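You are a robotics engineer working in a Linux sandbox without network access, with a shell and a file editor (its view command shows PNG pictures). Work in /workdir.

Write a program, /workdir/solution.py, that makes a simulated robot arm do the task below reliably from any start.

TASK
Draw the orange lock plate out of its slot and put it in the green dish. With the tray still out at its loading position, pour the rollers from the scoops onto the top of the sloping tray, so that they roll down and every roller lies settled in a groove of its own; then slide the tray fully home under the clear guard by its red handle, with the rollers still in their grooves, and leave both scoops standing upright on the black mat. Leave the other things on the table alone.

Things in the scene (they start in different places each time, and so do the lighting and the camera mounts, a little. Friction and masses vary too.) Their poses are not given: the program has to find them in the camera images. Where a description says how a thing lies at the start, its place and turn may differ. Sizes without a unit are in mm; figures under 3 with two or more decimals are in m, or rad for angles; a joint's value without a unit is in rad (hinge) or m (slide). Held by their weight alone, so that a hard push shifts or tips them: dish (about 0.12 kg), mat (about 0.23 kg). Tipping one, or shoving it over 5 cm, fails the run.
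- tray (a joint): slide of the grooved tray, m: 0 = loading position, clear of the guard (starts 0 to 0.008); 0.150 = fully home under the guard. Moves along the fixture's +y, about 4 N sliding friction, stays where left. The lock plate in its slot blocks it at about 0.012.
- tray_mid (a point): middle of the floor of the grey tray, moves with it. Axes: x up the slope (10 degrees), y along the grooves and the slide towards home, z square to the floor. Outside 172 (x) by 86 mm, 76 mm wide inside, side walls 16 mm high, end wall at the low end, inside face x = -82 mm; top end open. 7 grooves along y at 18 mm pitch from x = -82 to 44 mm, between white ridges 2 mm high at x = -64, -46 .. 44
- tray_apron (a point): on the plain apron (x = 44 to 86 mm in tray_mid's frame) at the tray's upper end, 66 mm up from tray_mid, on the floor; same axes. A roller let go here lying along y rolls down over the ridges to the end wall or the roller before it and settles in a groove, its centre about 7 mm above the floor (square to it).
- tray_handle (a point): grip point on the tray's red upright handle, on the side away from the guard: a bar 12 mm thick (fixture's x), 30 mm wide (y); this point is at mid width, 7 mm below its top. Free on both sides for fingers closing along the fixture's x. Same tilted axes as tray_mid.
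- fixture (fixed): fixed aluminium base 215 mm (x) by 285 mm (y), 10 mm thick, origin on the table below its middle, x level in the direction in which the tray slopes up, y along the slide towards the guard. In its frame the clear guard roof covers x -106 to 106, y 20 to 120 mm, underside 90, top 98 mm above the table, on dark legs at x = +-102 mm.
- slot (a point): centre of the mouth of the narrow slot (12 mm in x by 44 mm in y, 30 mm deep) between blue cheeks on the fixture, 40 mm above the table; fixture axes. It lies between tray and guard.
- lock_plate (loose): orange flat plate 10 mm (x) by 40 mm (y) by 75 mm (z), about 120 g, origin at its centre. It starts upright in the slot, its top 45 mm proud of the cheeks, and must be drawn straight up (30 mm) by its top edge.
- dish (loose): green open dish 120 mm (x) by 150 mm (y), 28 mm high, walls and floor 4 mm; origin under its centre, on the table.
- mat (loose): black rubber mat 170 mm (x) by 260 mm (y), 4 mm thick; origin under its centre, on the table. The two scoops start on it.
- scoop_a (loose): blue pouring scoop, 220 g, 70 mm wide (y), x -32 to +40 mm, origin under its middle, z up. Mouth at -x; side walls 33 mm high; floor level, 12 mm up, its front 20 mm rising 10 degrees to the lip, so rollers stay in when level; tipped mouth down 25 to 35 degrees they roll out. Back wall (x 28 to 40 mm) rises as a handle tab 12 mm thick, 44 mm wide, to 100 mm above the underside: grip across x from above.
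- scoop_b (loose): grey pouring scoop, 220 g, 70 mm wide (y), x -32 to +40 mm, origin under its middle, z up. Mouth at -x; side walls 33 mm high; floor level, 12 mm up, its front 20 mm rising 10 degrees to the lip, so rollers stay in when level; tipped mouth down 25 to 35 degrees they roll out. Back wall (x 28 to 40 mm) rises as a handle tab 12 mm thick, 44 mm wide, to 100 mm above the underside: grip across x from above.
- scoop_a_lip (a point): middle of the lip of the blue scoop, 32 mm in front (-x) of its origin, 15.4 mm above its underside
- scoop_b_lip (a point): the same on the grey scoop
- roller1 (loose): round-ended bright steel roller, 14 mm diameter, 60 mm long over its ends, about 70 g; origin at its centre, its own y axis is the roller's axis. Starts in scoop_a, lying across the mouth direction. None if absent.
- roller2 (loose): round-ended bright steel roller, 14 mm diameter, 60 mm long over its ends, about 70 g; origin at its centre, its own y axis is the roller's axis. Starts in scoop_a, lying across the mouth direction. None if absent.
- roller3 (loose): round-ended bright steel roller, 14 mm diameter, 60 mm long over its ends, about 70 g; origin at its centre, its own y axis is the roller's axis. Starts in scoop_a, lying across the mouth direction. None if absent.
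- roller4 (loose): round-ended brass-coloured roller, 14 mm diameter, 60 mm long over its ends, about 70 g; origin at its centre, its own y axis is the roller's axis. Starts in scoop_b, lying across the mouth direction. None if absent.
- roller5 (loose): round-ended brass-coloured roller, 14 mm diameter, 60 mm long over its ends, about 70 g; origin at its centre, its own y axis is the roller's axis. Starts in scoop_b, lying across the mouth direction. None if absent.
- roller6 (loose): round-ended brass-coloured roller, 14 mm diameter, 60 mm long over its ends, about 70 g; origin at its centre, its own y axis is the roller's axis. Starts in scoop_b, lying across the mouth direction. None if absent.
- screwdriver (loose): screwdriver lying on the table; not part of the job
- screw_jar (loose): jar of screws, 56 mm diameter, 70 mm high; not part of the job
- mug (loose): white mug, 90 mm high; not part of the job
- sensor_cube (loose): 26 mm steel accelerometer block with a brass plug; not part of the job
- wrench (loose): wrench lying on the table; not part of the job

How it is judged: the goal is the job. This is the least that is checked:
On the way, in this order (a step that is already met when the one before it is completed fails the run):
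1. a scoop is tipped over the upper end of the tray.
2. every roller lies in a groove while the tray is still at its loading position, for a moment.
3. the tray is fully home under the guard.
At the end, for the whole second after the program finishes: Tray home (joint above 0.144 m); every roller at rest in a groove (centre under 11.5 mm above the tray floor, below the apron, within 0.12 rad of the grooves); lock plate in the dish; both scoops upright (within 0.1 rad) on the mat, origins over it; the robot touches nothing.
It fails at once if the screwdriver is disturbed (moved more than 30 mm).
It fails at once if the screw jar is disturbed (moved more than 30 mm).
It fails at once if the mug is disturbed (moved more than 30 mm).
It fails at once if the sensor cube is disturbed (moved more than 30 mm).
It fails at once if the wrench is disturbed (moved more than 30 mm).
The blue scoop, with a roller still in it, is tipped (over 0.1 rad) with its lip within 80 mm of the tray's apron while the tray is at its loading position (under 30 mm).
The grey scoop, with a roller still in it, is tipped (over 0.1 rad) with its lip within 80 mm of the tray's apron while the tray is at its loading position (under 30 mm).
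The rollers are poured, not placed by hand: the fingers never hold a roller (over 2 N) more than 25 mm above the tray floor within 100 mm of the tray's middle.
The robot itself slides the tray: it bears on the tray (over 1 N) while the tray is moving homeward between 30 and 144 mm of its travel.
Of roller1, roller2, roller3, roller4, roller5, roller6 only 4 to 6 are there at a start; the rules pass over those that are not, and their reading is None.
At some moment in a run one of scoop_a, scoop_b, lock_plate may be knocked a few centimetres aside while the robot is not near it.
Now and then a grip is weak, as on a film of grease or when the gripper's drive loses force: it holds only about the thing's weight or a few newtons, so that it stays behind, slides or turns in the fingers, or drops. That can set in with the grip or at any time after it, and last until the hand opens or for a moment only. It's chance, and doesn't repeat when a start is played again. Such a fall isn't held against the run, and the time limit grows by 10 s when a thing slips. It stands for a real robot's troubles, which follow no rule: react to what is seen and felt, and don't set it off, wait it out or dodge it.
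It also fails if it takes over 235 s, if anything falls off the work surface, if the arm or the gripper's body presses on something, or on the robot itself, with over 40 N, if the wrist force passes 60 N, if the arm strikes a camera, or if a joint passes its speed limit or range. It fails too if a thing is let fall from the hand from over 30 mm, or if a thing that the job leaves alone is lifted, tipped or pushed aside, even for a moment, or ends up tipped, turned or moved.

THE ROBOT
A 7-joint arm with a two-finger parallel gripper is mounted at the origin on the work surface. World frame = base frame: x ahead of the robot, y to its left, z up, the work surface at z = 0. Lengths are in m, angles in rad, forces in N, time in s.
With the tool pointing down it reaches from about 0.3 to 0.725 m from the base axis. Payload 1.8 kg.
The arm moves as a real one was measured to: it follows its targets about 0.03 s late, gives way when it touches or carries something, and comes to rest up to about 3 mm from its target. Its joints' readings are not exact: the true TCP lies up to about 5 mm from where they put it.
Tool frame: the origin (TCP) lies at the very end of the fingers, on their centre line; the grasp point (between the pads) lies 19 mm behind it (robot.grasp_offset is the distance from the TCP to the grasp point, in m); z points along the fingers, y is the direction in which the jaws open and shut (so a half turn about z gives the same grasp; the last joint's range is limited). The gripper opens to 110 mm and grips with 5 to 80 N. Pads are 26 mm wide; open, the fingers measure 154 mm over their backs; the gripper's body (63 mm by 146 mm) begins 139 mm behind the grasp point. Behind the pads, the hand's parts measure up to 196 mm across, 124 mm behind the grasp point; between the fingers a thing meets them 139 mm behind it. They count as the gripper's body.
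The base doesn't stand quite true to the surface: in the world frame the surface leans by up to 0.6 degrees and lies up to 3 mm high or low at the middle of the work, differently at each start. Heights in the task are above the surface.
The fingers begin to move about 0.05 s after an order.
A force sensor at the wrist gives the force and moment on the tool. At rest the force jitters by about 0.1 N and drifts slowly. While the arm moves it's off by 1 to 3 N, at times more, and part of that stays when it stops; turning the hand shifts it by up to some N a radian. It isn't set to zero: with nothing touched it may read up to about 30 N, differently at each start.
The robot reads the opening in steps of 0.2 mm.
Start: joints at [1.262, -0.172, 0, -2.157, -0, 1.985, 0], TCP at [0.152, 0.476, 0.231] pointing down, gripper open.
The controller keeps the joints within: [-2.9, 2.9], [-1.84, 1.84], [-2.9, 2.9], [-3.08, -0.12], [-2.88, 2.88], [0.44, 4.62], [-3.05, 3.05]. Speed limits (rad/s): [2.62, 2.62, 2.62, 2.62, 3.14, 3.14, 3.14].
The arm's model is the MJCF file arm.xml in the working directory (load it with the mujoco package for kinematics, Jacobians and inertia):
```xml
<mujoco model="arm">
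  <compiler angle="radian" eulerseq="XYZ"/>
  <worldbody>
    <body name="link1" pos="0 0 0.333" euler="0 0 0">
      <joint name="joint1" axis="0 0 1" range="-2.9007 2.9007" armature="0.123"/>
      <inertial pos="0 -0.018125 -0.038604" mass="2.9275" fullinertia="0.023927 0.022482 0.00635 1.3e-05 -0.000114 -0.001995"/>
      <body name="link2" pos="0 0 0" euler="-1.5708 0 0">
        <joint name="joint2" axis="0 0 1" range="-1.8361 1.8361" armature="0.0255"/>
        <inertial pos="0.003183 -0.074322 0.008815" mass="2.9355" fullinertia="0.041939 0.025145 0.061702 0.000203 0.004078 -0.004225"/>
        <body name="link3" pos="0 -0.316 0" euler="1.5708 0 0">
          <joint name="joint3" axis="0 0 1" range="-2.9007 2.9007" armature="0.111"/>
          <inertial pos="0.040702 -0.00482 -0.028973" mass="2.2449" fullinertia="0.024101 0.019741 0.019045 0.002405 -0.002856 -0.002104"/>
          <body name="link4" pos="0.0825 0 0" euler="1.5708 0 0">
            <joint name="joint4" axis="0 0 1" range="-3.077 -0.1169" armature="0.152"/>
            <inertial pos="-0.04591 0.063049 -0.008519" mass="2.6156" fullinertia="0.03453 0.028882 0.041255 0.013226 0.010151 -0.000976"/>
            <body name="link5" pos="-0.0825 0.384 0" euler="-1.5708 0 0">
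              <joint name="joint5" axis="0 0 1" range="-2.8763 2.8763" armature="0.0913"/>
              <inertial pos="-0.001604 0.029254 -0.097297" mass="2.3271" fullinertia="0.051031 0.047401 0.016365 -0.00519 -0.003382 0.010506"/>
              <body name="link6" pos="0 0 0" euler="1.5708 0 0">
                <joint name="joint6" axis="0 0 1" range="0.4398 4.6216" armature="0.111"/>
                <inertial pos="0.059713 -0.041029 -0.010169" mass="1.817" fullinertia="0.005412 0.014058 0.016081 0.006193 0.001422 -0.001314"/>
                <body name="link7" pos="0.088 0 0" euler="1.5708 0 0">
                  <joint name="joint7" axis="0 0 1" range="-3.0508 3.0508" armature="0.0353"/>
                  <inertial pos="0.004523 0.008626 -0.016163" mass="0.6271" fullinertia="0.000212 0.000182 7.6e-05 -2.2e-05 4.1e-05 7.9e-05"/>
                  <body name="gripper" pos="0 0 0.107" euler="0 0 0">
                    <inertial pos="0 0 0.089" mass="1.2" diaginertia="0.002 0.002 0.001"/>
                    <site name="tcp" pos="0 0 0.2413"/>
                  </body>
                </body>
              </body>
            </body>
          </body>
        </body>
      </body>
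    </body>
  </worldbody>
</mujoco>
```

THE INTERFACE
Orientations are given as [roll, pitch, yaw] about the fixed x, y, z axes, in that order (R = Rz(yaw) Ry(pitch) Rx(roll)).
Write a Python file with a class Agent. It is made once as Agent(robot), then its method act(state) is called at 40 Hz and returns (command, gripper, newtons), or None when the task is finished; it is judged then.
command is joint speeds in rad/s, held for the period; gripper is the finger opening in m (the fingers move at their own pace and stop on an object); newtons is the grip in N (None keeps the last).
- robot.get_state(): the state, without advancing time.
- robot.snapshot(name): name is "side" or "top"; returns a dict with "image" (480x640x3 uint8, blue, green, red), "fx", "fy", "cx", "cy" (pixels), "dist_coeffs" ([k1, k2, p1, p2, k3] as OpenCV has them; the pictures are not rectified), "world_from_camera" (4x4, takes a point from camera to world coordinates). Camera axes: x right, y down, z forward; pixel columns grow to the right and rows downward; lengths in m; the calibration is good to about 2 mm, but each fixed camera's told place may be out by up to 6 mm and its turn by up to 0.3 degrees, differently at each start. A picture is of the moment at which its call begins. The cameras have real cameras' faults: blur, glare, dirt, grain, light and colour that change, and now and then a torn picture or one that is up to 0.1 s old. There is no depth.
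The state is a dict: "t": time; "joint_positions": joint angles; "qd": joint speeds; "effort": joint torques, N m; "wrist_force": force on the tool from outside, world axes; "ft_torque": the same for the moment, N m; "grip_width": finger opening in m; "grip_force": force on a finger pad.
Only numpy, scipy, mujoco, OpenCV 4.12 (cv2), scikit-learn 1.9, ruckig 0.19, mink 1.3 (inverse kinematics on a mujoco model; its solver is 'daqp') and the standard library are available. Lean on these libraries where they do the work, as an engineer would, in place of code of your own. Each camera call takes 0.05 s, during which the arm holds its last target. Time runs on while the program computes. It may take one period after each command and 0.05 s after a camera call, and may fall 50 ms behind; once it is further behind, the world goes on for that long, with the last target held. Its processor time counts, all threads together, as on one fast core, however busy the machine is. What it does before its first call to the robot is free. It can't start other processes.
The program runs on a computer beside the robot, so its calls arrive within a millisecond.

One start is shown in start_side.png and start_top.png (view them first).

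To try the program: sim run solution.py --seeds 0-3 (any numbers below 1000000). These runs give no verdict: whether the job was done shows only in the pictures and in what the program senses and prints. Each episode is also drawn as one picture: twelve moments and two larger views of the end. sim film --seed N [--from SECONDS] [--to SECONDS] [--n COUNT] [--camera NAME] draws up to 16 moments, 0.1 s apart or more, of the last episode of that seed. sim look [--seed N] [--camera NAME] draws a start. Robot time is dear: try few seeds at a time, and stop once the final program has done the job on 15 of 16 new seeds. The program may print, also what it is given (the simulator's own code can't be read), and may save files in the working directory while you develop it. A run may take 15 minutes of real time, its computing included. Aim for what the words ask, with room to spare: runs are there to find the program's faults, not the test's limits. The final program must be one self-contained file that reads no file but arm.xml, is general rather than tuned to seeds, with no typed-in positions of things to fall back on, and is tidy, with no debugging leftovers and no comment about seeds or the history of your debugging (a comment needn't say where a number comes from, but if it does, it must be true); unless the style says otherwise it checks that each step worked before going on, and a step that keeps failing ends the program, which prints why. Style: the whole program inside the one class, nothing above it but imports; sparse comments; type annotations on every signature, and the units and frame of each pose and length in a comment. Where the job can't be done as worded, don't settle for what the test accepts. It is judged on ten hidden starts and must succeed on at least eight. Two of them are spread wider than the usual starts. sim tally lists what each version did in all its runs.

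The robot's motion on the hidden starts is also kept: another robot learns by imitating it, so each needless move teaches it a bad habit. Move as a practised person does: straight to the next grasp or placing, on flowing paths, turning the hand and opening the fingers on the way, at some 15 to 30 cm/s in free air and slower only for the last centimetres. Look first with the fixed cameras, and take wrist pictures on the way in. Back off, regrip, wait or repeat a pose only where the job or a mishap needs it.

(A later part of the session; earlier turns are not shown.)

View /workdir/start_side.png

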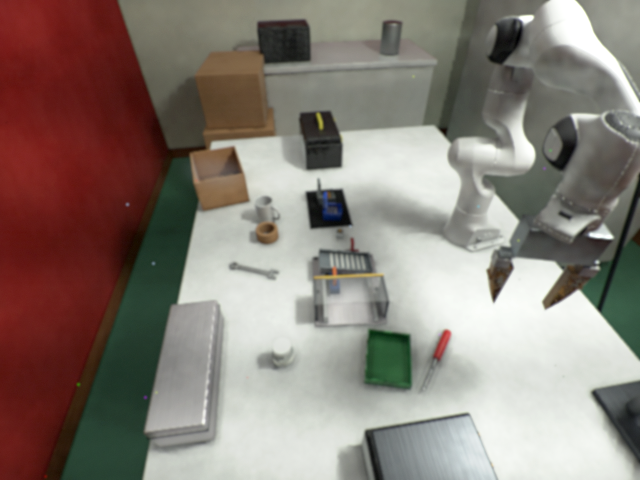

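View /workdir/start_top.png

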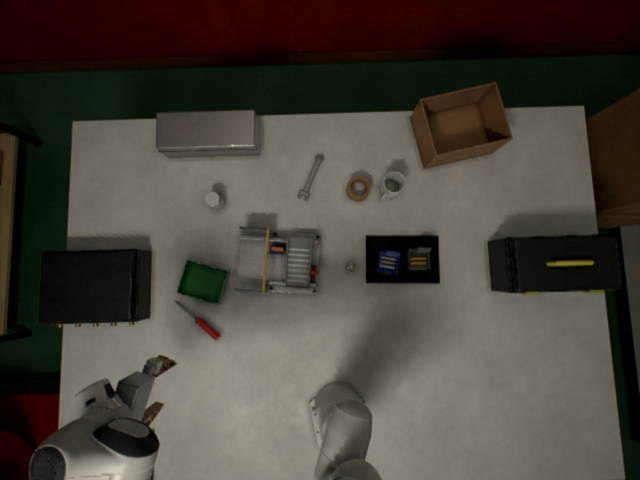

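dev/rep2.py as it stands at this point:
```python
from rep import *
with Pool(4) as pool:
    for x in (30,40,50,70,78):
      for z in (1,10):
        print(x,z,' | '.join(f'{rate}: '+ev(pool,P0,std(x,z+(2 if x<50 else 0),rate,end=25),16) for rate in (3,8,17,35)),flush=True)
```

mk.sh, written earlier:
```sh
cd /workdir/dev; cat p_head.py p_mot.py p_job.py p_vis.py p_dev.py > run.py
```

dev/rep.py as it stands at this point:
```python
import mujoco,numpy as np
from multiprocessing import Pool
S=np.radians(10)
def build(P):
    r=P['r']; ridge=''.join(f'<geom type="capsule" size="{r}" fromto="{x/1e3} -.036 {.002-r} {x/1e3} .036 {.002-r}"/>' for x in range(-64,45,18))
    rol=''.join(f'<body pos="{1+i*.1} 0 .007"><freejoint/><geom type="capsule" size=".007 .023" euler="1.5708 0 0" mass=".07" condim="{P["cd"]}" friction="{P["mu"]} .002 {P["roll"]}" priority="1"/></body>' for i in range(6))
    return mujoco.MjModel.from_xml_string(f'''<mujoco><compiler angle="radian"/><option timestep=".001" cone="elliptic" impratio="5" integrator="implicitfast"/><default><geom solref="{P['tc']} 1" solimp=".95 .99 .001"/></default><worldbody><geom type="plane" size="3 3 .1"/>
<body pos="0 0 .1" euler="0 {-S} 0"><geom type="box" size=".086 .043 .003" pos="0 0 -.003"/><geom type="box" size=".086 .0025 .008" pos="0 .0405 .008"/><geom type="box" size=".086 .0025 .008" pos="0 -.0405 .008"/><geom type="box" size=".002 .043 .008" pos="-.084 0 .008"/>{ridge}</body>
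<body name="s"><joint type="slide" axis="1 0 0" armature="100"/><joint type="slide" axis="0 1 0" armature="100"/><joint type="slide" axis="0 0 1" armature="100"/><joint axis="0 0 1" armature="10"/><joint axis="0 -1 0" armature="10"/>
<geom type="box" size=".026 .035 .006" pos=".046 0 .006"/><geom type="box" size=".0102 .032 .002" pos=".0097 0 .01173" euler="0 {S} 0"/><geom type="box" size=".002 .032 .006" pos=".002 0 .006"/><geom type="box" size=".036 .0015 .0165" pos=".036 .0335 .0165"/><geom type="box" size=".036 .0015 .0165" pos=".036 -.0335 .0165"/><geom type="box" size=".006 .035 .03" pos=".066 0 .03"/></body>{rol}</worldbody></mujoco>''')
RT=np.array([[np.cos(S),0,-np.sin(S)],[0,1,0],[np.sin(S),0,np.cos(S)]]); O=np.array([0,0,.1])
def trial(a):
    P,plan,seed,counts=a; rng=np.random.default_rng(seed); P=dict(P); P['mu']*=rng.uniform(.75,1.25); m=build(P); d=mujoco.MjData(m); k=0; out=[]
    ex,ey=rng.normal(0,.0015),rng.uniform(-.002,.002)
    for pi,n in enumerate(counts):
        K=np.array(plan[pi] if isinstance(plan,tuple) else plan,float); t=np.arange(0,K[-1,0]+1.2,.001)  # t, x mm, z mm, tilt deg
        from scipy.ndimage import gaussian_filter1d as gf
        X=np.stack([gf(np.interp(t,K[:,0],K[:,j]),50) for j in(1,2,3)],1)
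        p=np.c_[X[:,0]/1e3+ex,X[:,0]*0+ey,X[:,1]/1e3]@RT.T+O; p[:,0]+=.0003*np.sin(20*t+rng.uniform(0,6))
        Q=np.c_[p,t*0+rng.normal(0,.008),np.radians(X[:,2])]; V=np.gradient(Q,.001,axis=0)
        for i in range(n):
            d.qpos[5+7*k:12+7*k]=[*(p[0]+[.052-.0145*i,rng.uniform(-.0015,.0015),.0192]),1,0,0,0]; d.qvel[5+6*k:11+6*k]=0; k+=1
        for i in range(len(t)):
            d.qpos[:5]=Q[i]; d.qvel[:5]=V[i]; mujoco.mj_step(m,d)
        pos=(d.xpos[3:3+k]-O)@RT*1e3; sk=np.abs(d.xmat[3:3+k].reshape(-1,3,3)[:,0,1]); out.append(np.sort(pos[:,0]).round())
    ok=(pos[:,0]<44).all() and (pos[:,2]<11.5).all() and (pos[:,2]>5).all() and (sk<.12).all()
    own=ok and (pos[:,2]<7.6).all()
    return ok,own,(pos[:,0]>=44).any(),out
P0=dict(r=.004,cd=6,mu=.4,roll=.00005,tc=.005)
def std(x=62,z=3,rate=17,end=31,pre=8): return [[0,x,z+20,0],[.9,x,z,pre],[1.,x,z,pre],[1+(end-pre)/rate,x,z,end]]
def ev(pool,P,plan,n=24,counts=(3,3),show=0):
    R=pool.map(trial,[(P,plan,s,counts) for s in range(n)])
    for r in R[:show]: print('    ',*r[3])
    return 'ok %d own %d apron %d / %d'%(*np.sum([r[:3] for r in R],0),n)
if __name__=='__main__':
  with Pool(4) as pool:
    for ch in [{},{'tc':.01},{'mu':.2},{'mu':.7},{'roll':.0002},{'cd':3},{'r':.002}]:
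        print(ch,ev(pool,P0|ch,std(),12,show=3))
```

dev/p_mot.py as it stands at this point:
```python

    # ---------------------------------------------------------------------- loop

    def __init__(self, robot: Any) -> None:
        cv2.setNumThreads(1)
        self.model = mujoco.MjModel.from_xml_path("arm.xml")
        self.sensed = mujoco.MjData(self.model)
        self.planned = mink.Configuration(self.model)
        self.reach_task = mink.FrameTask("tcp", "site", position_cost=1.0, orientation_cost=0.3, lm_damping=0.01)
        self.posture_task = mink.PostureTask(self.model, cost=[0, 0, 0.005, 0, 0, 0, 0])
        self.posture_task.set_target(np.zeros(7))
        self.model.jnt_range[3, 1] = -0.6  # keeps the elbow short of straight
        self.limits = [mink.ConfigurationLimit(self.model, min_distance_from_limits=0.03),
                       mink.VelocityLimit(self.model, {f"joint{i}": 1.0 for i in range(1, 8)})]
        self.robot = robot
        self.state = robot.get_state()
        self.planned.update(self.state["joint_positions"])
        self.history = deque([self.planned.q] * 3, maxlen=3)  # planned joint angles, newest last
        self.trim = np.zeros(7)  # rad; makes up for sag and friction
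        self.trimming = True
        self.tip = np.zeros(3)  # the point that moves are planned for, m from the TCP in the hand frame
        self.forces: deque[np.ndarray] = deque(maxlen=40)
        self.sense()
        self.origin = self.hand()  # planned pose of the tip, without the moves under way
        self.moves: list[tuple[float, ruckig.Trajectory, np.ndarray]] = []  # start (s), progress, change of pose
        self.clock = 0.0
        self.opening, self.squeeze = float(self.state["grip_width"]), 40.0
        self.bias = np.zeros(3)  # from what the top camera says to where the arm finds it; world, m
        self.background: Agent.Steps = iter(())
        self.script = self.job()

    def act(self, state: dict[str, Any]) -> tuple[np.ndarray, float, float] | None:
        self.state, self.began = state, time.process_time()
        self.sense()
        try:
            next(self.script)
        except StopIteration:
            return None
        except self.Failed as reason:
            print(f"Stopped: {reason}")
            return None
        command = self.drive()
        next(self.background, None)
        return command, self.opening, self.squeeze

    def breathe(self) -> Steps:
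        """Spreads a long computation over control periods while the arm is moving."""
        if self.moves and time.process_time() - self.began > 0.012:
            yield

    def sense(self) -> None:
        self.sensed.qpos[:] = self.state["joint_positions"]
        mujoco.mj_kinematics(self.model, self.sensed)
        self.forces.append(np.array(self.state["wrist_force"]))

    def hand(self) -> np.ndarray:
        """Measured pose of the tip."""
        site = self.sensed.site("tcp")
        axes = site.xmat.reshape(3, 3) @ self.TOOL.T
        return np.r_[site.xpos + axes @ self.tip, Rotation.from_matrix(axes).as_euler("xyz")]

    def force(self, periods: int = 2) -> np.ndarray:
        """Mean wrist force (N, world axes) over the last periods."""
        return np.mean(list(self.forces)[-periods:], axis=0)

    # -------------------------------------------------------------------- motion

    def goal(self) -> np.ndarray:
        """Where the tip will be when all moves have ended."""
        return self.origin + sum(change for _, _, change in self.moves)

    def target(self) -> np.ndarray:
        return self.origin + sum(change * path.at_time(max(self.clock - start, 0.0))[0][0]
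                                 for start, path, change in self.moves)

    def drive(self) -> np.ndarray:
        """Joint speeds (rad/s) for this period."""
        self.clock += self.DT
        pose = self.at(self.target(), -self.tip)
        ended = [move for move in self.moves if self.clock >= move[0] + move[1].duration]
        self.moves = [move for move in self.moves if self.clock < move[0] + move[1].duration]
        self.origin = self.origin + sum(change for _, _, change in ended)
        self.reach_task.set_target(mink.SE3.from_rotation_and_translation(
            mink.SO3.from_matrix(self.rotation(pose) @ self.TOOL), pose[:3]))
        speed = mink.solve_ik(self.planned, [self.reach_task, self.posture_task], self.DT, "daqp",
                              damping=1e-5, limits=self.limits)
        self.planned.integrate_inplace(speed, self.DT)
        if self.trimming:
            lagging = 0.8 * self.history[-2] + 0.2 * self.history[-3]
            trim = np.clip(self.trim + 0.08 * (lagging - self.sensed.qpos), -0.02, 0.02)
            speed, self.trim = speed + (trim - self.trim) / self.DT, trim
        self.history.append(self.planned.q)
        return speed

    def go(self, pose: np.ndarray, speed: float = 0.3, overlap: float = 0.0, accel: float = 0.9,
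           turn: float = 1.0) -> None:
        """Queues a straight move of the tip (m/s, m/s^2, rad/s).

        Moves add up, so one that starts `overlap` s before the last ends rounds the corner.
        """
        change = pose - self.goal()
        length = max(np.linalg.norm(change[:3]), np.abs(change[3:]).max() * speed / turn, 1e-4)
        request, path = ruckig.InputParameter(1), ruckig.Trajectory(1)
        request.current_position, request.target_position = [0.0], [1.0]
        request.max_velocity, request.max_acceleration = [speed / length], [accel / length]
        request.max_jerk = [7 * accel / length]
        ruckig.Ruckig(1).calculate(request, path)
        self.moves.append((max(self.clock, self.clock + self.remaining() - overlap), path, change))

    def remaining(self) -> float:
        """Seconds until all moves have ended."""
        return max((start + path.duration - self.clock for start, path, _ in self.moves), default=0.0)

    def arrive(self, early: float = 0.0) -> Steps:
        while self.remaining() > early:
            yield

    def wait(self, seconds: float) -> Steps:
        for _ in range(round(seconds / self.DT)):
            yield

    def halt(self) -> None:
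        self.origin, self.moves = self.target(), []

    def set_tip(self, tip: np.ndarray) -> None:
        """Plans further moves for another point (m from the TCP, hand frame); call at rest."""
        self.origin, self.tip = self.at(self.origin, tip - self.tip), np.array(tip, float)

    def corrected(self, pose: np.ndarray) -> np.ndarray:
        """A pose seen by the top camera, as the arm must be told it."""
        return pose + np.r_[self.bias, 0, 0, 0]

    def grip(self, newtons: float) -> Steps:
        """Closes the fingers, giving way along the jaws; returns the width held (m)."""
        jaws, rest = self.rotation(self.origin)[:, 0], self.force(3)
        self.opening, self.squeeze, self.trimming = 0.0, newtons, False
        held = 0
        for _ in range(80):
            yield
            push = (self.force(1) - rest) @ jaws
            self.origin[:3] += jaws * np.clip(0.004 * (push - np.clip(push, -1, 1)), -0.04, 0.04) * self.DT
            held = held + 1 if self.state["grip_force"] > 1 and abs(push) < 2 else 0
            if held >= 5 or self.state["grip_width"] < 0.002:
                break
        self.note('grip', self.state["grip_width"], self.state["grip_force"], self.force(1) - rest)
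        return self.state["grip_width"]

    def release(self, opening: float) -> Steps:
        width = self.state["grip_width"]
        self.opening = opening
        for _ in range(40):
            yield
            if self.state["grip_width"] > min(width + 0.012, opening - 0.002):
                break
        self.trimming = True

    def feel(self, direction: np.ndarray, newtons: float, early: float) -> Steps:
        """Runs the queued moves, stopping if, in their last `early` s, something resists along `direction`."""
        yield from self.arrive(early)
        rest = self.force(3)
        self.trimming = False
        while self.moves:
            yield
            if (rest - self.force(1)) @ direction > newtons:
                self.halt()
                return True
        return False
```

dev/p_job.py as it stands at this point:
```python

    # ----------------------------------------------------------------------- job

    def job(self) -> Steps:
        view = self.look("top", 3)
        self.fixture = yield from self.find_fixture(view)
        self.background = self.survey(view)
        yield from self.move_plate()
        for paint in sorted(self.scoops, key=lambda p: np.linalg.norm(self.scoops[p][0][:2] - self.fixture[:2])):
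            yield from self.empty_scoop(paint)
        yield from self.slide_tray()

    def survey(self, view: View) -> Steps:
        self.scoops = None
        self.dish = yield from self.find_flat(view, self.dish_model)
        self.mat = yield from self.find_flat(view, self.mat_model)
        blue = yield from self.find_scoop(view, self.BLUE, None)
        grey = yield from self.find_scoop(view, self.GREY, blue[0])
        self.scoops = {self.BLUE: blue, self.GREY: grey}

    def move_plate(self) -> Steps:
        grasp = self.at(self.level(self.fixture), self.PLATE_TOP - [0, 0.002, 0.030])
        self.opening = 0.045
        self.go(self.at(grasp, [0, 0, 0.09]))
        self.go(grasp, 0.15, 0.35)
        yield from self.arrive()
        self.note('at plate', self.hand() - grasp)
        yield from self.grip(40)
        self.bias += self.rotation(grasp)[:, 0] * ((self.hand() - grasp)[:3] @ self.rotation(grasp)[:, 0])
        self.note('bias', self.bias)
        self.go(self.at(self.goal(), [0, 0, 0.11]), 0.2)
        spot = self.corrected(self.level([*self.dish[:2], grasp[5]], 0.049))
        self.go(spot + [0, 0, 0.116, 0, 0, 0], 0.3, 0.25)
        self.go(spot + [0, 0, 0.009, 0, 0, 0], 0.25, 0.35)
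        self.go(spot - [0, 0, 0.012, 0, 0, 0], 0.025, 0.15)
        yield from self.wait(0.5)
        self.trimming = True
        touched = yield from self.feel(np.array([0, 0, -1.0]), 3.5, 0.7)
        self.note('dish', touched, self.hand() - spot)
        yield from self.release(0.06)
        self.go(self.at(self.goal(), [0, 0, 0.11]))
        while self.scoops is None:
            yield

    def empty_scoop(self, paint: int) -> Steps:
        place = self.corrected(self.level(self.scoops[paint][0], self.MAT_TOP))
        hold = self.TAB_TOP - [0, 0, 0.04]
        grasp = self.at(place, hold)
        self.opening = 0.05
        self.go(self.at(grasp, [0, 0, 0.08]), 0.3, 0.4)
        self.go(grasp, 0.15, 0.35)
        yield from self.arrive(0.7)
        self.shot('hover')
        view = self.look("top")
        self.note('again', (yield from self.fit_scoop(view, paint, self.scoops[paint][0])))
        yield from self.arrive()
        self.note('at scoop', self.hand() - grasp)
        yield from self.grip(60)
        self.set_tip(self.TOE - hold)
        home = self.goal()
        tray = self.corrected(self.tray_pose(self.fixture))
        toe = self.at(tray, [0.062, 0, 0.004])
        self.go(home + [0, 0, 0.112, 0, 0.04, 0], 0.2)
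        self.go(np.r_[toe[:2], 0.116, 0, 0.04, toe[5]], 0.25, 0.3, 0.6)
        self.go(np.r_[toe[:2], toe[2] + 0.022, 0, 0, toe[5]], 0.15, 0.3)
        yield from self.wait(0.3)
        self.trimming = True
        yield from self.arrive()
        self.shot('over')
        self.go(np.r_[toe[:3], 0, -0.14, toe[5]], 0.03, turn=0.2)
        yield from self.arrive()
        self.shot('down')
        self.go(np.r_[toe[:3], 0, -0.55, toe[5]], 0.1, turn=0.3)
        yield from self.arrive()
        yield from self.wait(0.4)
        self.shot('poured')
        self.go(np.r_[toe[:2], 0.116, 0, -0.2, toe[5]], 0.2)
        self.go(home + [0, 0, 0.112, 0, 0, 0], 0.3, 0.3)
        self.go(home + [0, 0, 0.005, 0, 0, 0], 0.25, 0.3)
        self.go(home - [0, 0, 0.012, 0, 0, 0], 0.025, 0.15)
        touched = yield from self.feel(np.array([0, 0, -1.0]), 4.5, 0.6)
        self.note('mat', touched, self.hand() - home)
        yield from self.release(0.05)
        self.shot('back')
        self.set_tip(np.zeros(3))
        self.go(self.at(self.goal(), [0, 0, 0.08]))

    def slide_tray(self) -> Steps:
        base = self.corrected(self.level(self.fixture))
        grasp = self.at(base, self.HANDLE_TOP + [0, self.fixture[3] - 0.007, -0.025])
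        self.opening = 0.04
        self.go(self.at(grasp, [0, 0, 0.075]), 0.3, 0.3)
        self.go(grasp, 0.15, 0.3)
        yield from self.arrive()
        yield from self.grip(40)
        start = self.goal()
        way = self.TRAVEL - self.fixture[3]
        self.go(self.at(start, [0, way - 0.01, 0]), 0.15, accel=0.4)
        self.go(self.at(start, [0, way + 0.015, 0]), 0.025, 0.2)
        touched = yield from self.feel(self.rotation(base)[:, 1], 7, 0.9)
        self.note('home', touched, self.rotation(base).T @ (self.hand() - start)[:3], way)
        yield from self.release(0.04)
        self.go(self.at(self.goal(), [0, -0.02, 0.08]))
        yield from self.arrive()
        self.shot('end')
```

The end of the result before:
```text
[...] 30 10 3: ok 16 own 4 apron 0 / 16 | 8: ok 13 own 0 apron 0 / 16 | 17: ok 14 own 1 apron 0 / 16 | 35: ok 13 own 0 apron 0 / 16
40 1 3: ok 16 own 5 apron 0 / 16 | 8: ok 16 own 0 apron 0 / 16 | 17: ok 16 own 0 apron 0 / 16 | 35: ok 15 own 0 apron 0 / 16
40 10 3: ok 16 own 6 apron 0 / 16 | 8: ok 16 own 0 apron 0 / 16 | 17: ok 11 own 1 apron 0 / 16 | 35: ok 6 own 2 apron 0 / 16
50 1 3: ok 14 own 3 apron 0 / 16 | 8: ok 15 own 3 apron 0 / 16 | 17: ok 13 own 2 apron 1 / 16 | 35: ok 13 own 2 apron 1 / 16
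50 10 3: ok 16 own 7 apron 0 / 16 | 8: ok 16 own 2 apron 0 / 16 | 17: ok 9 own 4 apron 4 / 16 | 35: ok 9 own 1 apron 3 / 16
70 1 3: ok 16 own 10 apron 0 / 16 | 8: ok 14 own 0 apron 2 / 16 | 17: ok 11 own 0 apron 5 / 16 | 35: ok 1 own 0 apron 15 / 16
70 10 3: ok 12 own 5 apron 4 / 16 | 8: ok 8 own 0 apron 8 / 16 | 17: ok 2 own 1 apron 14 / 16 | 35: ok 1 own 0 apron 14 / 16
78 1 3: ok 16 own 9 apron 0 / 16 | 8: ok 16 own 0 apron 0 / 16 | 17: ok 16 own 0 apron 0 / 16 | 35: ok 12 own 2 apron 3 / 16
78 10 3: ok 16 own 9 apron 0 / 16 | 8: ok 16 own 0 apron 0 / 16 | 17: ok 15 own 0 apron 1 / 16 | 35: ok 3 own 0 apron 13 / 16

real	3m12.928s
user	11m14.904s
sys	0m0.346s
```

```bash
cd /workdir/dev; cat > rep2.py <<'E'
from rep import *
def slow(x,z,rate,a=5,b=13,end=26): return [[0,x,z+20,0],[1.2,x,z,a],[1.2+(b-a)/rate,x,z,b],[1.2+(b-a)/rate+.8,x,z,end]]
if __name__=='__main__':
  with Pool(4) as pool:
    for x in (64,68,72,76,80):
        print(x,' | '.join(f'{rate}: '+ev(pool,P0,slow(x,1,rate),20) for rate in (1,2,3,5)),flush=True)
    ev(pool,P0,slow(72,1,2),12,show=12)
E
time OMP_NUM_THREADS=1 python rep2.py
```

```text
64 1: ok 6 own 2 apron 14 / 20 | 2: ok 4 own 2 apron 16 / 20 | 3: ok 6 own 2 apron 14 / 20 | 5: ok 6 own 2 apron 14 / 20
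68 1: ok 15 own 5 apron 5 / 20 | 2: ok 16 own 8 apron 4 / 20 | 3: ok 17 own 6 apron 3 / 20 | 5: ok 18 own 11 apron 2 / 20
72 1: ok 20 own 5 apron 0 / 20 | 2: ok 20 own 6 apron 0 / 20 | 3: ok 20 own 7 apron 0 / 20 | 5: ok 20 own 2 apron 0 / 20
76 1: ok 20 own 9 apron 0 / 20 | 2: ok 20 own 7 apron 0 / 20 | 3: ok 20 own 12 apron 0 / 20 | 5: ok 20 own 2 apron 0 / 20
80 1: ok 20 own 9 apron 0 / 20 | 2: ok 20 own 9 apron 0 / 20 | 3: ok 20 own 12 apron 0 / 20 | 5: ok 20 own 0 apron 0 / 20
     [-75. -58. -40.] [-75. -61. -48. -34. -20.  -4.]
     [-75. -58. -40.] [-75. -61. -48. -34. -20.  -4.]
     [-75. -57. -40.] [-75. -57. -40. -21.  -6.   8.]
     [-75. -58. -40.] [-75. -58. -40. -22.  -4.  14.]
     [-75. -58. -39.] [-75. -58. -40. -22.  -4.  14.]
     [-75. -57. -40.] [-75. -58. -40. -21.  -3.  15.]
     [-75. -58. -40.] [-75. -61. -48. -34. -20.  -4.]
     [-75. -58. -40.] [-75. -61. -48. -34. -20.  -4.]
     [-75. -58. -40.] [-75. -58. -40. -22.  -4.  14.]
     [-75. -58. -40.] [-75. -61. -48. -34. -20.  -4.]
     [-75. -58. -40.] [-75. -61. -48. -34. -20.  -4.]
     [-75. -58. -40.] [-75. -61. -48. -34. -20.  -4.]

real	2m52.314s
user	9m29.126s
sys	0m0.300s
```

```bash
cd /workdir/dev; python - <<'E'
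s=open('rep.py').read()
s=s.replace("d.qpos[:5]=Q[i]; d.qvel[:5]=V[i]; mujoco.mj_step(m,d)","""d.qpos[:5]=Q[i]; d.qvel[:5]=V[i]; mujoco.mj_step(m,d)
            if P.get('v') and i%10==0:
                for j in range(k-n,k):
                    if j not in gone and d.qpos[5+7*j]<Q[i,0]-.005: gone[j]=(round(i/1e3,2),round(float(X[i,2]),1))""").replace("k=0; out=[]","k=0; out=[]; gone={}").replace("out.append(np.sort(pos[:,0]).round())","out.append(np.sort(pos[:,0]).round())")
s=s.replace("    return ok,own","    if P.get('v'): out.append(list(gone.values()))\n    return ok,own")
open('rep.py','w').write(s)
E
cat > rep3.py <<'E'
from rep2 import *
with Pool(4) as pool:
    print(ev(pool,P0|{'v':1},slow(77,1,2.5),12,show=12))
    for x in (66,72,77,82): print('single',x,ev(pool,P0,slow(x,1,3,9,12),16,counts=(1,)*6,show=3))
    print('pairs',ev(pool,P0|{'v':1},slow(77,1,2.5),16,counts=(2,2),show=5))
E
time OMP_NUM_THREADS=1 python rep3.py
```

```text
     [-75. -58. -40.] [-75. -58. -40. -21.  -3.  15.] [(2.78, 8.9), (3.01, 9.5), (3.43, 10.6), (2.79, 9.0), (3.0, 9.5), (3.3, 10.2)]
     [-75. -61. -48.] [-75. -61. -48. -34. -20.  -4.] [(2.71, 8.8), (2.92, 9.3), (3.26, 10.1), (2.7, 8.7), (2.93, 9.3), (3.42, 10.6)]
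     [-75. -58. -40.] [-75. -58. -40. -22.  -4.  14.] [(2.55, 8.4), (2.78, 8.9), (3.84, 11.6), (2.56, 8.4), (2.77, 8.9), (3.88, 11.7)]
     [-75. -58. -40.] [-75. -61. -48. -34. -20.  -4.] [(2.43, 8.1), (2.69, 8.7), (3.97, 11.9), (2.42, 8.1), (2.72, 8.8), (4.01, 12.0)]
     [-75. -61. -47.] [-75. -61. -48. -34. -20.  -4.] [(2.98, 9.5), (3.18, 10.0), (3.44, 10.6), (2.98, 9.5), (3.18, 10.0), (3.41, 10.5)]
     [-75. -60. -46.] [-75. -61. -48. -34. -20.  -4.] [(2.9, 9.2), (3.09, 9.7), (3.33, 10.3), (2.9, 9.2), (3.1, 9.7), (3.39, 10.5)]
     [-75. -58. -40.] [-75. -58. -40. -21.  -3.  15.] [(2.72, 8.8), (2.95, 9.4), (3.35, 10.4), (2.73, 8.8), (2.94, 9.3), (3.34, 10.4)]
     [-75. -61. -47.] [-75. -61. -48. -34. -20.  -4.] [(2.78, 8.9), (2.99, 9.5), (3.28, 10.2), (2.78, 8.9), (2.99, 9.5), (3.45, 10.6)]
     [-75. -58. -40.] [-75. -58. -40. -22.  -4.  14.] [(2.59, 8.5), (2.84, 9.1), (3.89, 11.7), (2.6, 8.5), (2.82, 9.1), (3.8, 11.5)]
     [-75. -59. -45.] [-75. -62. -48. -34. -20.  -4.] [(2.93, 9.3), (3.13, 9.8), (3.36, 10.4), (2.94, 9.3), (3.13, 9.8), (3.36, 10.4)]
     [-75. -57. -39.] [-75. -57. -40. -22.  -3.  15.] [(2.99, 9.5), (3.18, 10.0), (3.4, 10.5), (2.98, 9.5), (3.19, 10.0), (3.47, 10.7)]
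     [-75. -58. -40.] [-75. -58. -40. -21.  -4.  14.] [(2.46, 8.2), (2.73, 8.8), (3.99, 12.0), (2.47, 8.2), (2.71, 8.8), (3.99, 12.0)]
ok 12 own 6 apron 0 / 12
     [-75.] [-75. -58.] [-75. -58. -40.] [-75. -58. -40. -22.] [-75. -58. -40. -22.  -4.] [-75. -58. -40. -22.  -4.  14.]
     [-75.] [-75. -58.] [-75. -58. -40.] [-75. -58. -40. -22.] [-75. -58. -40. -22.  -4.] [-75. -58. -40. -22.  -4.  14.]
     [-75.] [-75. -58.] [-75. -58.  50.] [-75. -58. -40.  50.] [-75. -58. -40. -22.  50.] [-75. -58. -40. -22.  -4.  50.]
single 66 ok 9 own 9 apron 7 / 16
     [-75.] [-75. -58.] [-75. -58. -40.] [-75. -58. -40. -22.] [-75. -58. -40. -22.  -4.] [-75. -58. -40. -22.  -4.  14.]
     [-75.] [-75. -58.] [-75. -58. -40.] [-75. -58. -40. -22.] [-75. -58. -40. -22.  -4.] [-75. -58. -40. -22.  -4.  14.]
     [-75.] [-75. -58.] [-75. -58. -40.] [-75. -58. -40. -22.] [-75. -58. -40. -22.  -4.] [-75. -58. -40. -22.  -4.  14.]
single 72 ok 16 own 16 apron 0 / 16
     [-75.] [-75. -58.] [-75. -58. -40.] [-75. -58. -40. -22.] [-75. -58. -40. -22.  -4.] [-75. -58. -40. -22.  -4.  14.]
     [-75.] [-75. -58.] [-75. -58. -40.] [-75. -58. -40. -22.] [-75. -58. -40. -22.  -4.] [-75. -58. -40. -22.  -4.  14.]
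     [-75.] [-75. -58.] [-75. -58. -40.] [-75. -58. -40. -22.] [-75. -58. -40. -22.  -4.] [-75. -58. -40. -22.  -4.  14.]
single 77 ok 16 own 16 apron 0 / 16
     [-75.] [-75. -58.] [-75. -58. -40.] [-75. -58. -40. -22.] [-75. -58. -40. -22.  -4.] [-75. -58. -40. -22.  -4.  14.]
     [-75.] [-75. -58.] [-75. -58. -40.] [-75. -58. -40. -22.] [-75. -58. -40. -22.  -4.] [-75. -58. -40. -22.  -4.  14.]
     [-75.] [-75. -58.] [-75. -58. -40.] [-75. -58. -40. -22.] [-75. -58. -40. -22.  -4.] [-75. -58. -40. -22.  -4.  14.]
single 82 ok 16 own 16 apron 0 / 16
     [-75. -58.] [-75. -58. -40. -22.] [(3.03, 9.6), (4.0, 12.0), (3.11, 9.8), (4.04, 12.1)]
     [-75. -58.] [-75. -58. -40. -22.] [(3.01, 9.5), (4.03, 12.1), (3.69, 11.2), (4.06, 12.1)]
     [-75. -58.] [-75. -58. -42. -28.] [(3.76, 11.4), (4.08, 12.2), (3.81, 11.5), (4.08, 12.2)]
     [-75. -58.] [-75. -58. -43. -29.] [(3.83, 11.6), (4.08, 12.2), (3.82, 11.5), (4.09, 12.2)]
     [-75. -58.] [-75. -58. -40. -22.] [(3.14, 9.8), (3.86, 11.7), (3.15, 9.9), (3.72, 11.3)]
pairs ok 16 own 11 apron 0 / 16

real	0m23.117s
user	1m25.516s
sys	0m0.264s
```

```bash
cd /workdir/dev; cat > rep4.py <<'E'
from rep import *
def rock(x,amp,f,rate,a=6,b=12.5):
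    T=(b-a)/rate; t=np.arange(0,T,.02)
    th=a+rate*t-amp*(1-np.cos(2*np.pi*f*t))
    return [[0,x,21,0]]+[[1.2+u,x,1,v] for u,v in zip(t,th)]+[[1.2+T+.5,x,1,15],[1.2+T+1,x,1,22]]
if __name__=='__main__':
  with Pool(4) as pool:
    for amp in (1,2,3):
      for f in (1,1.5,2):
        print(amp,f,' | '.join(f'{rate}: '+ev(pool,P0,rock(77,amp,f,rate,7,14),16) for rate in (1,2)),flush=True)
E
time OMP_NUM_THREADS=1 python rep4.py
```

```text
1 1 1: ok 16 own 11 apron 0 / 16 | 2: ok 16 own 9 apron 0 / 16
1 1.5 1: ok 16 own 6 apron 0 / 16 | 2: ok 16 own 13 apron 0 / 16
1 2 1: ok 16 own 9 apron 0 / 16 | 2: ok 16 own 9 apron 0 / 16
2 1 1: ok 16 own 12 apron 0 / 16 | 2: ok 16 own 11 apron 0 / 16
2 1.5 1: ok 16 own 13 apron 0 / 16 | 2: ok 16 own 11 apron 0 / 16
2 2 1: ok 16 own 13 apron 0 / 16 | 2: ok 16 own 11 apron 0 / 16
3 1 1: ok 16 own 14 apron 0 / 16 | 2: ok 16 own 6 apron 0 / 16
3 1.5 1: ok 16 own 12 apron 0 / 16 | 2: ok 16 own 9 apron 0 / 16
3 2 1: ok 16 own 12 apron 0 / 16 | 2: ok 16 own 12 apron 0 / 16

real	1m58.418s
user	7m2.735s
sys	0m0.212s
```

```bash
cd /workdir/dev; python - <<'E'
s=open('p_mot.py').read()
s=s.replace("""        return self.origin + sum(change * path.at_time(max(self.clock - start, 0.0))[0][0]
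                                 for start, path, change in self.moves)""","""        return self.origin + sum(change * progress[np.clip(self.clock - start, 0, len(progress) - 1)]
                                 for start, progress, change in self.moves)""")
s=s.replace("self.clock += self.DT","self.clock += 1").replace("self.clock = 0.0","self.clock = 0  # control periods")
s=s.replace("move[0] + move[1].duration","move[0] + len(move[1]) - 1")
s=s.replace("list[tuple[float, ruckig.Trajectory, np.ndarray]] = []  # start (s), progress, change of pose","list[tuple[int, np.ndarray, np.ndarray]] = []  # start, progress per period, change of pose")
s=s.replace("        request.max_jerk = [7 * accel / length]\n","")
s=s.replace("""        self.moves.append((max(self.clock, self.clock + self.remaining() - overlap), path, change))""",
"""        progress = [path.at_time(t)[0][0] for t in np.arange(0, path.duration + self.DT, self.DT)]
        progress = np.convolve(np.pad(progress, self.SWAY - 1, "edge"), np.ones(self.SWAY) / self.SWAY, "valid")
        self.moves.append((self.clock + round(max(self.remaining() - overlap, 0) / self.DT), progress, change))""")
s=s.replace("return max((start + path.duration - self.clock for start, path, _ in self.moves), default=0.0)","return self.DT * max((start + len(progress) - 1 - self.clock for start, progress, _ in self.moves), default=0)")
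s=s.replace("accel: float = 0.9","accel: float = 1.5").replace("0.08 * (lagging","0.05 * (lagging")
open('p_mot.py','w').write(s)
s=open('p_head.py').read()
s=s.replace("    TOOL =","    SWAY = 16  # periods; averaging a move over one swing of the arm keeps it from ringing\n    TOOL =")
open('p_head.py','w').write(s)
s=open('p_job.py').read()
a=s.index("        self.opening = 0.05\n"); b=s.index("    def slide_tray")
s=s[:a]+'''        self.opening = 0.05
        self.go(self.at(grasp, [0, 0, 0.085]), 0.3, 0.45)
        self.go(grasp, 0.15, 0.45)
        yield from self.arrive(0.75)
        self.shot('hover')
        yield from self.arrive()
        self.note('at scoop', self.hand() - grasp)
        self.shot('straddle')
        yield from self.grip(60)
        hold = self.rotation(place).T @ (self.hand() - place)[:3] * [0, 1, 1] + hold * [1, 0, 0]
        self.note('hold', hold, self.hand()-grasp)
        self.set_tip(self.TOE - hold)
        home = self.hand()
        tray = self.corrected(self.tray_pose(self.fixture))
        toe = self.at(tray, [0.076, 0, 0.0])
        self.go(home + [0, 0, 0.112, 0, 0.04, 0], 0.2)
        self.go(np.r_[toe[:2], 0.116, 0, 0.04, toe[5]], 0.25, 0.45, 0.7)
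        self.go(np.r_[toe[:2], toe[2] + 0.028, 0, 0, toe[5]], 0.15, 0.45)
        yield from self.wait(0.3)
        self.trimming = True
        yield from self.arrive()
        self.shot('over')
        self.go(np.r_[toe[:2], toe[2] - 0.01, 0, -0.11, toe[5]], 0.025, turn=0.2)
        touched = yield from self.feel(np.array([0, 0, -1.0]), 3, 1.6)
        self.note('apron', touched, self.rotation(tray).T @ (self.hand() - toe)[:3], self.hand()[3:])
        toe[2] = self.hand()[2] + 0.001
        self.trimming = True
        self.go(np.r_[toe[:3], 0, -0.12, toe[5]], 0.03, turn=0.15)
        yield from self.arrive()
        self.shot('down')
        self.go(np.r_[toe[:3], 0, -0.25, toe[5]], 0.1, 0.3, turn=0.04)
        yield from self.arrive(0.4)
        self.shot('slow')
        self.go(np.r_[toe[:3], 0, -0.48, toe[5]], 0.1, 0.4, turn=0.3)
        yield from self.arrive()
        self.shot('poured')
        self.go(np.r_[toe[:2], 0.116, 0, -0.3, toe[5]], 0.2, turn=0.5)
        self.go(home + [0, 0, 0.112, 0, 0, 0], 0.3, 0.45, turn=0.6)
        self.go(home + [0, 0, 0.006, 0, 0, 0], 0.25, 0.45)
        self.go(home - [0, 0, 0.012, 0, 0, 0], 0.025, 0.35)
        touched = yield from self.feel(np.array([0, 0, -1.0]), 4.5, 0.85)
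        self.note('mat', touched, self.hand() - home)
        yield from self.release(0.05)
        self.shot('back')
        self.set_tip(np.zeros(3))
        self.go(self.at(self.goal(), [0, 0, 0.08]))

'''+s[b:]
s=s.replace("0.15, 0.35)","0.15, 0.45)").replace("0.3, 0.25)","0.3, 0.4)").replace("0.25, 0.35)","0.25, 0.45)").replace("0.025, 0.15)","0.025, 0.35)").replace("3.5, 0.7)","3.5, 0.9)").replace("0.3, 0.3)","0.3, 0.45)").replace("0.15, 0.3)","0.15, 0.45)").replace("0.025, 0.2)","0.025, 0.4)").replace("7, 0.9)","7, 1.1)")
s=s.replace("        yield from self.release(0.06)\n","        yield from self.release(0.06)\n        self.shot('dish')\n").replace("        self.background =","        self.shot('start')\n        self.background =")
open('p_job.py','w').write(s)
E
sh mk.sh; cd ..; time sim run dev/run.py --seeds 0-7 | grep -v -e flat -e 'scoop 14' -e 'scoop 4' -e printed -e 'at '
```

```text
seed 0: ran (48.04 s, 0.57 s of it while the program computed)
  peaks (forces smoothed over 0.04 s; joint_speed as a share of its limit): {'wrist_N': 11.77, 'joint_speed': 0.39}
    id 4483685
    0.00 fixture [ 0.6687  0.1804 -0.1983  0.0062] 0.4908832494291946
    4.62 grip 0.008052 39.9903650741588 [-1.653   0.6148  0.383 ]
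    4.62 bias [-0.0055  0.0011  0.    ]
    7.67 dish True [ 0.0011 -0.0011  0.0019 -0.0007 -0.0021  0.    ]
    11.95 grip 0.009882 59.95501424262329 [-0.4843  0.0489  1.1526]
    11.95 hold [0.034  0.0009 0.0597] [-0.      0.001  -0.0003  0.0014 -0.0003 -0.0004]
    16.07 apron True [ 0.0006 -0.0004  0.0046] [ 0.0003 -0.0657 -0.1987]
    27.02 grip 0.009882 59.985006455213465 [-0.5627  0.3502  0.3646]
    27.02 hold [0.034  0.0002 0.0597] [ 0.0001  0.0002 -0.0003  0.0001 -0.0001 -0.0004]
    31.50 apron True [ 0.0012 -0.0002  0.0051] [ 0.0011 -0.0647 -0.1988]
    43.17 grip 0.009882 40.0054777605982 [-1.6598  0.1967  1.1822]
    45.45 home True [-0.0003  0.1427  0.0014] 0.1437755906315912
seed 1: ran (47.41 s, 0.21 s of it while the program computed)
  peaks (forces smoothed over 0.04 s; joint_speed as a share of its limit): {'wrist_N': 14.8, 'joint_speed': 0.36}
    id 4408869
    0.00 fixture [0.4211 0.0189 0.1777 0.0038] 0.6135075319284029
    3.91 grip 0.007869000000000001 39.99130410270482 [-1.2835  0.0752  1.0918]
    3.91 bias [-0.0007 -0.0001  0.    ]
    7.41 dish True [ 0.0011 -0.0003  0.0008 -0.0001 -0.0012 -0.0002]
    12.26 grip 0.009882 59.956007089955534 [-0.4103  0.7019  1.0375]
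    12.26 hold [0.034  0.0005 0.0601] [ 0.0003  0.0005  0.0001  0.0014 -0.0006 -0.0008]
    16.26 apron True [ 0.0004 -0.0001  0.0019] [-0.0006 -0.0743  0.1762]
    26.98 grip 0.009882 59.981374478207385 [0.7566 0.7269 0.7034]
    26.98 hold [0.034  0.0001 0.06  ] [ 0.001   0.0001  0.     -0.0004 -0.0017  0.0017]
    31.46 apron True [ 0.0004 -0.0002  0.0013] [-0.0006 -0.0765  0.1762]
    42.86 grip 0.009882 39.99296001253242 [ 0.1479 -0.4001  0.0863]
    45.03 home True [-0.0001  0.1452  0.0002] 0.14624846561966945
seed 2: ran (47.32 s, 0.62 s of it while the program computed)
  peaks (forces smoothed over 0.04 s; joint_speed as a share of its limit): {'wrist_N': 12.76, 'joint_speed': 0.41}
    id 4399003
    0.00 fixture [ 0.5089  0.0394 -0.1638  0.0038] 0.553094570482543
    4.63 grip 0.007869000000000001 39.978559160624584 [-1.5093  0.7083 -0.1437]
    4.63 bias [-0.0084  0.0014  0.    ]
    7.63 dish True [ 0.001  -0.0009  0.0016 -0.0007 -0.0015  0.0002]
    12.06 grip 0.009882 59.993770956789376 [-0.0264  0.1081  0.13  ]
    12.06 hold [0.034  0.0006 0.0598] [ 0.0002  0.0006 -0.0002  0.0014 -0.0006 -0.0003]
    15.91 apron True [0.0008 0.0007 0.0043] [ 0.004  -0.0671 -0.165 ]
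    26.66 grip 0.009882 59.99455342753208 [-0.1382 -0.0302 -0.1587]
    26.66 hold [0.034  0.     0.0599] [ 0.0001  0.     -0.0001 -0.0002  0.0001  0.0007]
    30.91 apron True [0.001  0.0006 0.0049] [ 0.0039 -0.0658 -0.1651]
    42.48 grip 0.009699 40.00110331495307 [-1.7722 -0.1079  1.585 ]
    44.63 home True [-0.0002  0.1438  0.001 ] 0.14616805718958947
seed 3: ran (46.23 s, 0.2 s of it while the program computed)
  peaks (forces smoothed over 0.04 s; joint_speed as a share of its limit): {'wrist_N': 11.3, 'joint_speed': 0.41}
    id 4428080
    0.00 fixture [0.5204 0.0901 0.031  0.0024] 0.5725642249547265
    4.22 grip 0.007869000000000001 39.99705622532474 [-1.4563  0.2273  0.6967]
    4.22 bias [-0.0039 -0.0001  0.    ]
    7.33 dish True [ 0.0009 -0.0007 -0.0002 -0.0004 -0.0005 -0.0001]
    11.68 grip 0.009516 59.98611373640415 [-1.426   0.0275  0.5523]
    11.68 hold [0.034  0.001  0.0599] [ 0.0002  0.001  -0.0001  0.0022  0.0003  0.0001]
    15.43 apron True [ 0.0007 -0.0014  0.0032] [-0.0031 -0.071   0.0299]
    26.00 grip 0.009516 59.99578433563393 [-1.5821  0.6109  1.1837]
    26.00 hold [ 0.034  -0.0001  0.0599] [ 0.0002 -0.     -0.0001 -0.0006  0.0002 -0.0008]
    30.25 apron True [ 0.0009 -0.0007  0.0033] [-0.0007 -0.0718  0.0293]
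    41.58 grip 0.008418 40.101685368763356 [-1.7633 -0.2022  1.2182]
    43.85 home True [-0.0004  0.1481  0.0005] 0.1476121787854391
seed 4: ran (48.33 s, 0.83 s of it while the program computed)
  peaks (forces smoothed over 0.04 s; joint_speed as a share of its limit): {'wrist_N': 11.32, 'joint_speed': 0.35}
    id 4389993
    0.00 fixture [ 0.5643  0.1188 -0.1752  0.0065] 0.4994545669979237
    4.28 grip 0.007869000000000001 39.997283491829876 [ 0.3772 -0.035  -0.7545]
    4.28 bias [ 0.0004 -0.0001  0.    ]
    7.53 dish True [ 0.001  -0.0007  0.0005 -0.0002 -0.0011 -0.0001]
    12.05 grip 0.009882 59.9898886920073 [0.7763 0.4985 0.6851]
    12.05 hold [0.034  0.0001 0.06  ] [ 0.0012  0.0003  0.     -0.0008 -0.0024 -0.0004]
    16.20 apron True [ 0.0005 -0.0001  0.0016] [ 0.001  -0.076  -0.1753]
    27.05 grip 0.009882 59.99726654536062 [ 0.0928  0.3368 -0.0175]
    27.05 hold [ 0.034  -0.      0.0599] [ 0.0014  0.0001 -0.0001 -0.0009 -0.0031  0.0017]
    31.55 apron True [ 0.0003 -0.0003  0.0013] [ 0.001  -0.0759 -0.1757]
    43.30 grip 0.009882 40.00218126049731 [ 1.2466 -0.4883  0.0827]
    45.62 home True [0.0007 0.144  0.0003] 0.14350098449642043
seed 5: ran (46.38 s, 0.42 s of it while the program computed)
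  peaks (forces smoothed over 0.04 s; joint_speed as a share of its limit): {'wrist_N': 12.33, 'joint_speed': 0.35}
    id 4408323
    0.00 fixture [ 0.5313  0.1142 -0.0918  0.0022] 0.6230711289175263
    4.09 grip 0.007869000000000001 39.98646711941092 [-0.8745 -0.1742  0.3403]
    4.09 bias [-0.0011  0.0001  0.    ]
    7.09 dish True [ 0.0008 -0.0008  0.003  -0.0008 -0.0008 -0.    ]
    11.44 grip 0.009882 59.977401478172396 [-0.3799  0.5225  0.8381]
    11.44 hold [0.034  0.0005 0.0596] [ 0.0004  0.0005 -0.0004 -0.0003 -0.0009  0.0002]
    15.24 apron True [0.0017 0.0003 0.0079] [ 0.0023 -0.0583 -0.0925]
    26.07 grip 0.009516 59.9971228108916 [-1.5339  0.9443  1.4714]
    26.07 hold [ 0.034  -0.      0.0597] [ 0.0001 -0.     -0.0003 -0.0005  0.0002  0.0006]
    30.34 apron True [0.0013 0.0001 0.0054] [ 0.0021 -0.0656 -0.0927]
    41.64 grip 0.008967 40.004376146043796 [-0.7733  0.207   0.4561]
    43.94 home True [-0.0005  0.1482  0.0014] 0.1478089141413588
seed 6: ran (47.11 s, 0.38 s of it while the program computed)
  peaks (forces smoothed over 0.04 s; joint_speed as a share of its limit): {'wrist_N': 11.67, 'joint_speed': 0.39}
    id 4765400
    0.00 fixture [ 0.5482 -0.0115 -0.052   0.0089] 0.5391114590077304
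    4.38 grip 0.007869000000000001 39.984132858121484 [-1.2601  0.1182  0.5476]
    4.38 bias [-0.001   0.0001  0.    ]
    7.95 dish True [ 0.0011 -0.0003  0.0022  0.001  -0.0011 -0.0005]
    12.68 grip 0.009882 59.956075037403764 [-0.896   0.4685  1.6482]
    12.68 hold [0.034  0.0007 0.0603] [ 0.0002  0.0007  0.0003  0.0022 -0.0003 -0.0005]
    16.45 apron True [ 0.0004 -0.0004  0.0025] [-0.0017 -0.0725 -0.0553]
    27.15 grip 0.009699 59.459612182790806 [ 1.4083 -1.1856  0.4153]
    27.15 hold [ 0.034  -0.0005  0.0606] [ 0.0018 -0.0006  0.0006 -0.0026 -0.0038  0.0022]
    31.23 apron True [ 0.002  -0.0006  0.007 ] [-0.0016 -0.0618 -0.0557]
    42.42 grip 0.009699 40.00231760576753 [ 0.1471 -0.0561  0.4873]
    44.67 home True [-0.0002  0.1409  0.0005] 0.14111275033918258
seed 7: ran (47.61 s, 0.56 s of it while the program computed)
  peaks (forces smoothed over 0.04 s; joint_speed as a share of its limit): {'wrist_N': 11.54, 'joint_speed': 0.36}
    id 4217354
    0.00 fixture [ 0.5161 -0.0086 -0.1097  0.0038] 0.5848377282484056
    4.68 grip 0.007869000000000001 39.9837113503132 [-1.5774  0.457   0.9818]
    4.68 bias [-0.0028  0.0003  0.    ]
    7.71 dish True [ 0.0011 -0.0004  0.0025  0.001  -0.0015 -0.0003]
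    12.08 grip 0.009882 59.991370026377716 [-0.7708  0.7627  0.5085]
    12.08 hold [0.034  0.0003 0.0597] [ 0.0004  0.0003 -0.0003  0.0005 -0.0006 -0.    ]
    16.03 apron True [ 0.001  -0.0003  0.0051] [-0.0013 -0.0652 -0.1131]
    26.93 grip 0.009882 59.9981234156985 [-0.0775  0.4868  0.3895]
    26.93 hold [0.034  0.0002 0.0597] [ 0.0004  0.0002 -0.0003  0.0001 -0.0003  0.0011]
    31.28 apron True [ 0.0013 -0.0005  0.0059] [-0.0013 -0.064  -0.1132]
    42.91 grip 0.009699 39.99896504992648 [-1.5947  0.0272  0.9053]
    45.18 home True [-0.0003  0.1462  0.0012] 0.14615013831781992
seed 0 drawn, picture: /workdir/pics/film_21_0.png
seed 1 drawn, picture: /workdir/pics/film_21_1.png
seed 2 drawn, picture: /workdir/pics/film_21_2.png
seed 3 drawn, picture: /workdir/pics/film_21_3.png
seed 4 drawn, picture: /workdir/pics/film_21_4.png
seed 5 drawn, picture: /workdir/pics/film_21_5.png
seed 6 drawn, picture: /workdir/pics/film_21_6.png
seed 7 drawn, picture: /workdir/pics/film_21_7.png
8 run

real	2m55.019s
user	0m0.031s
sys	0m0.020s
```

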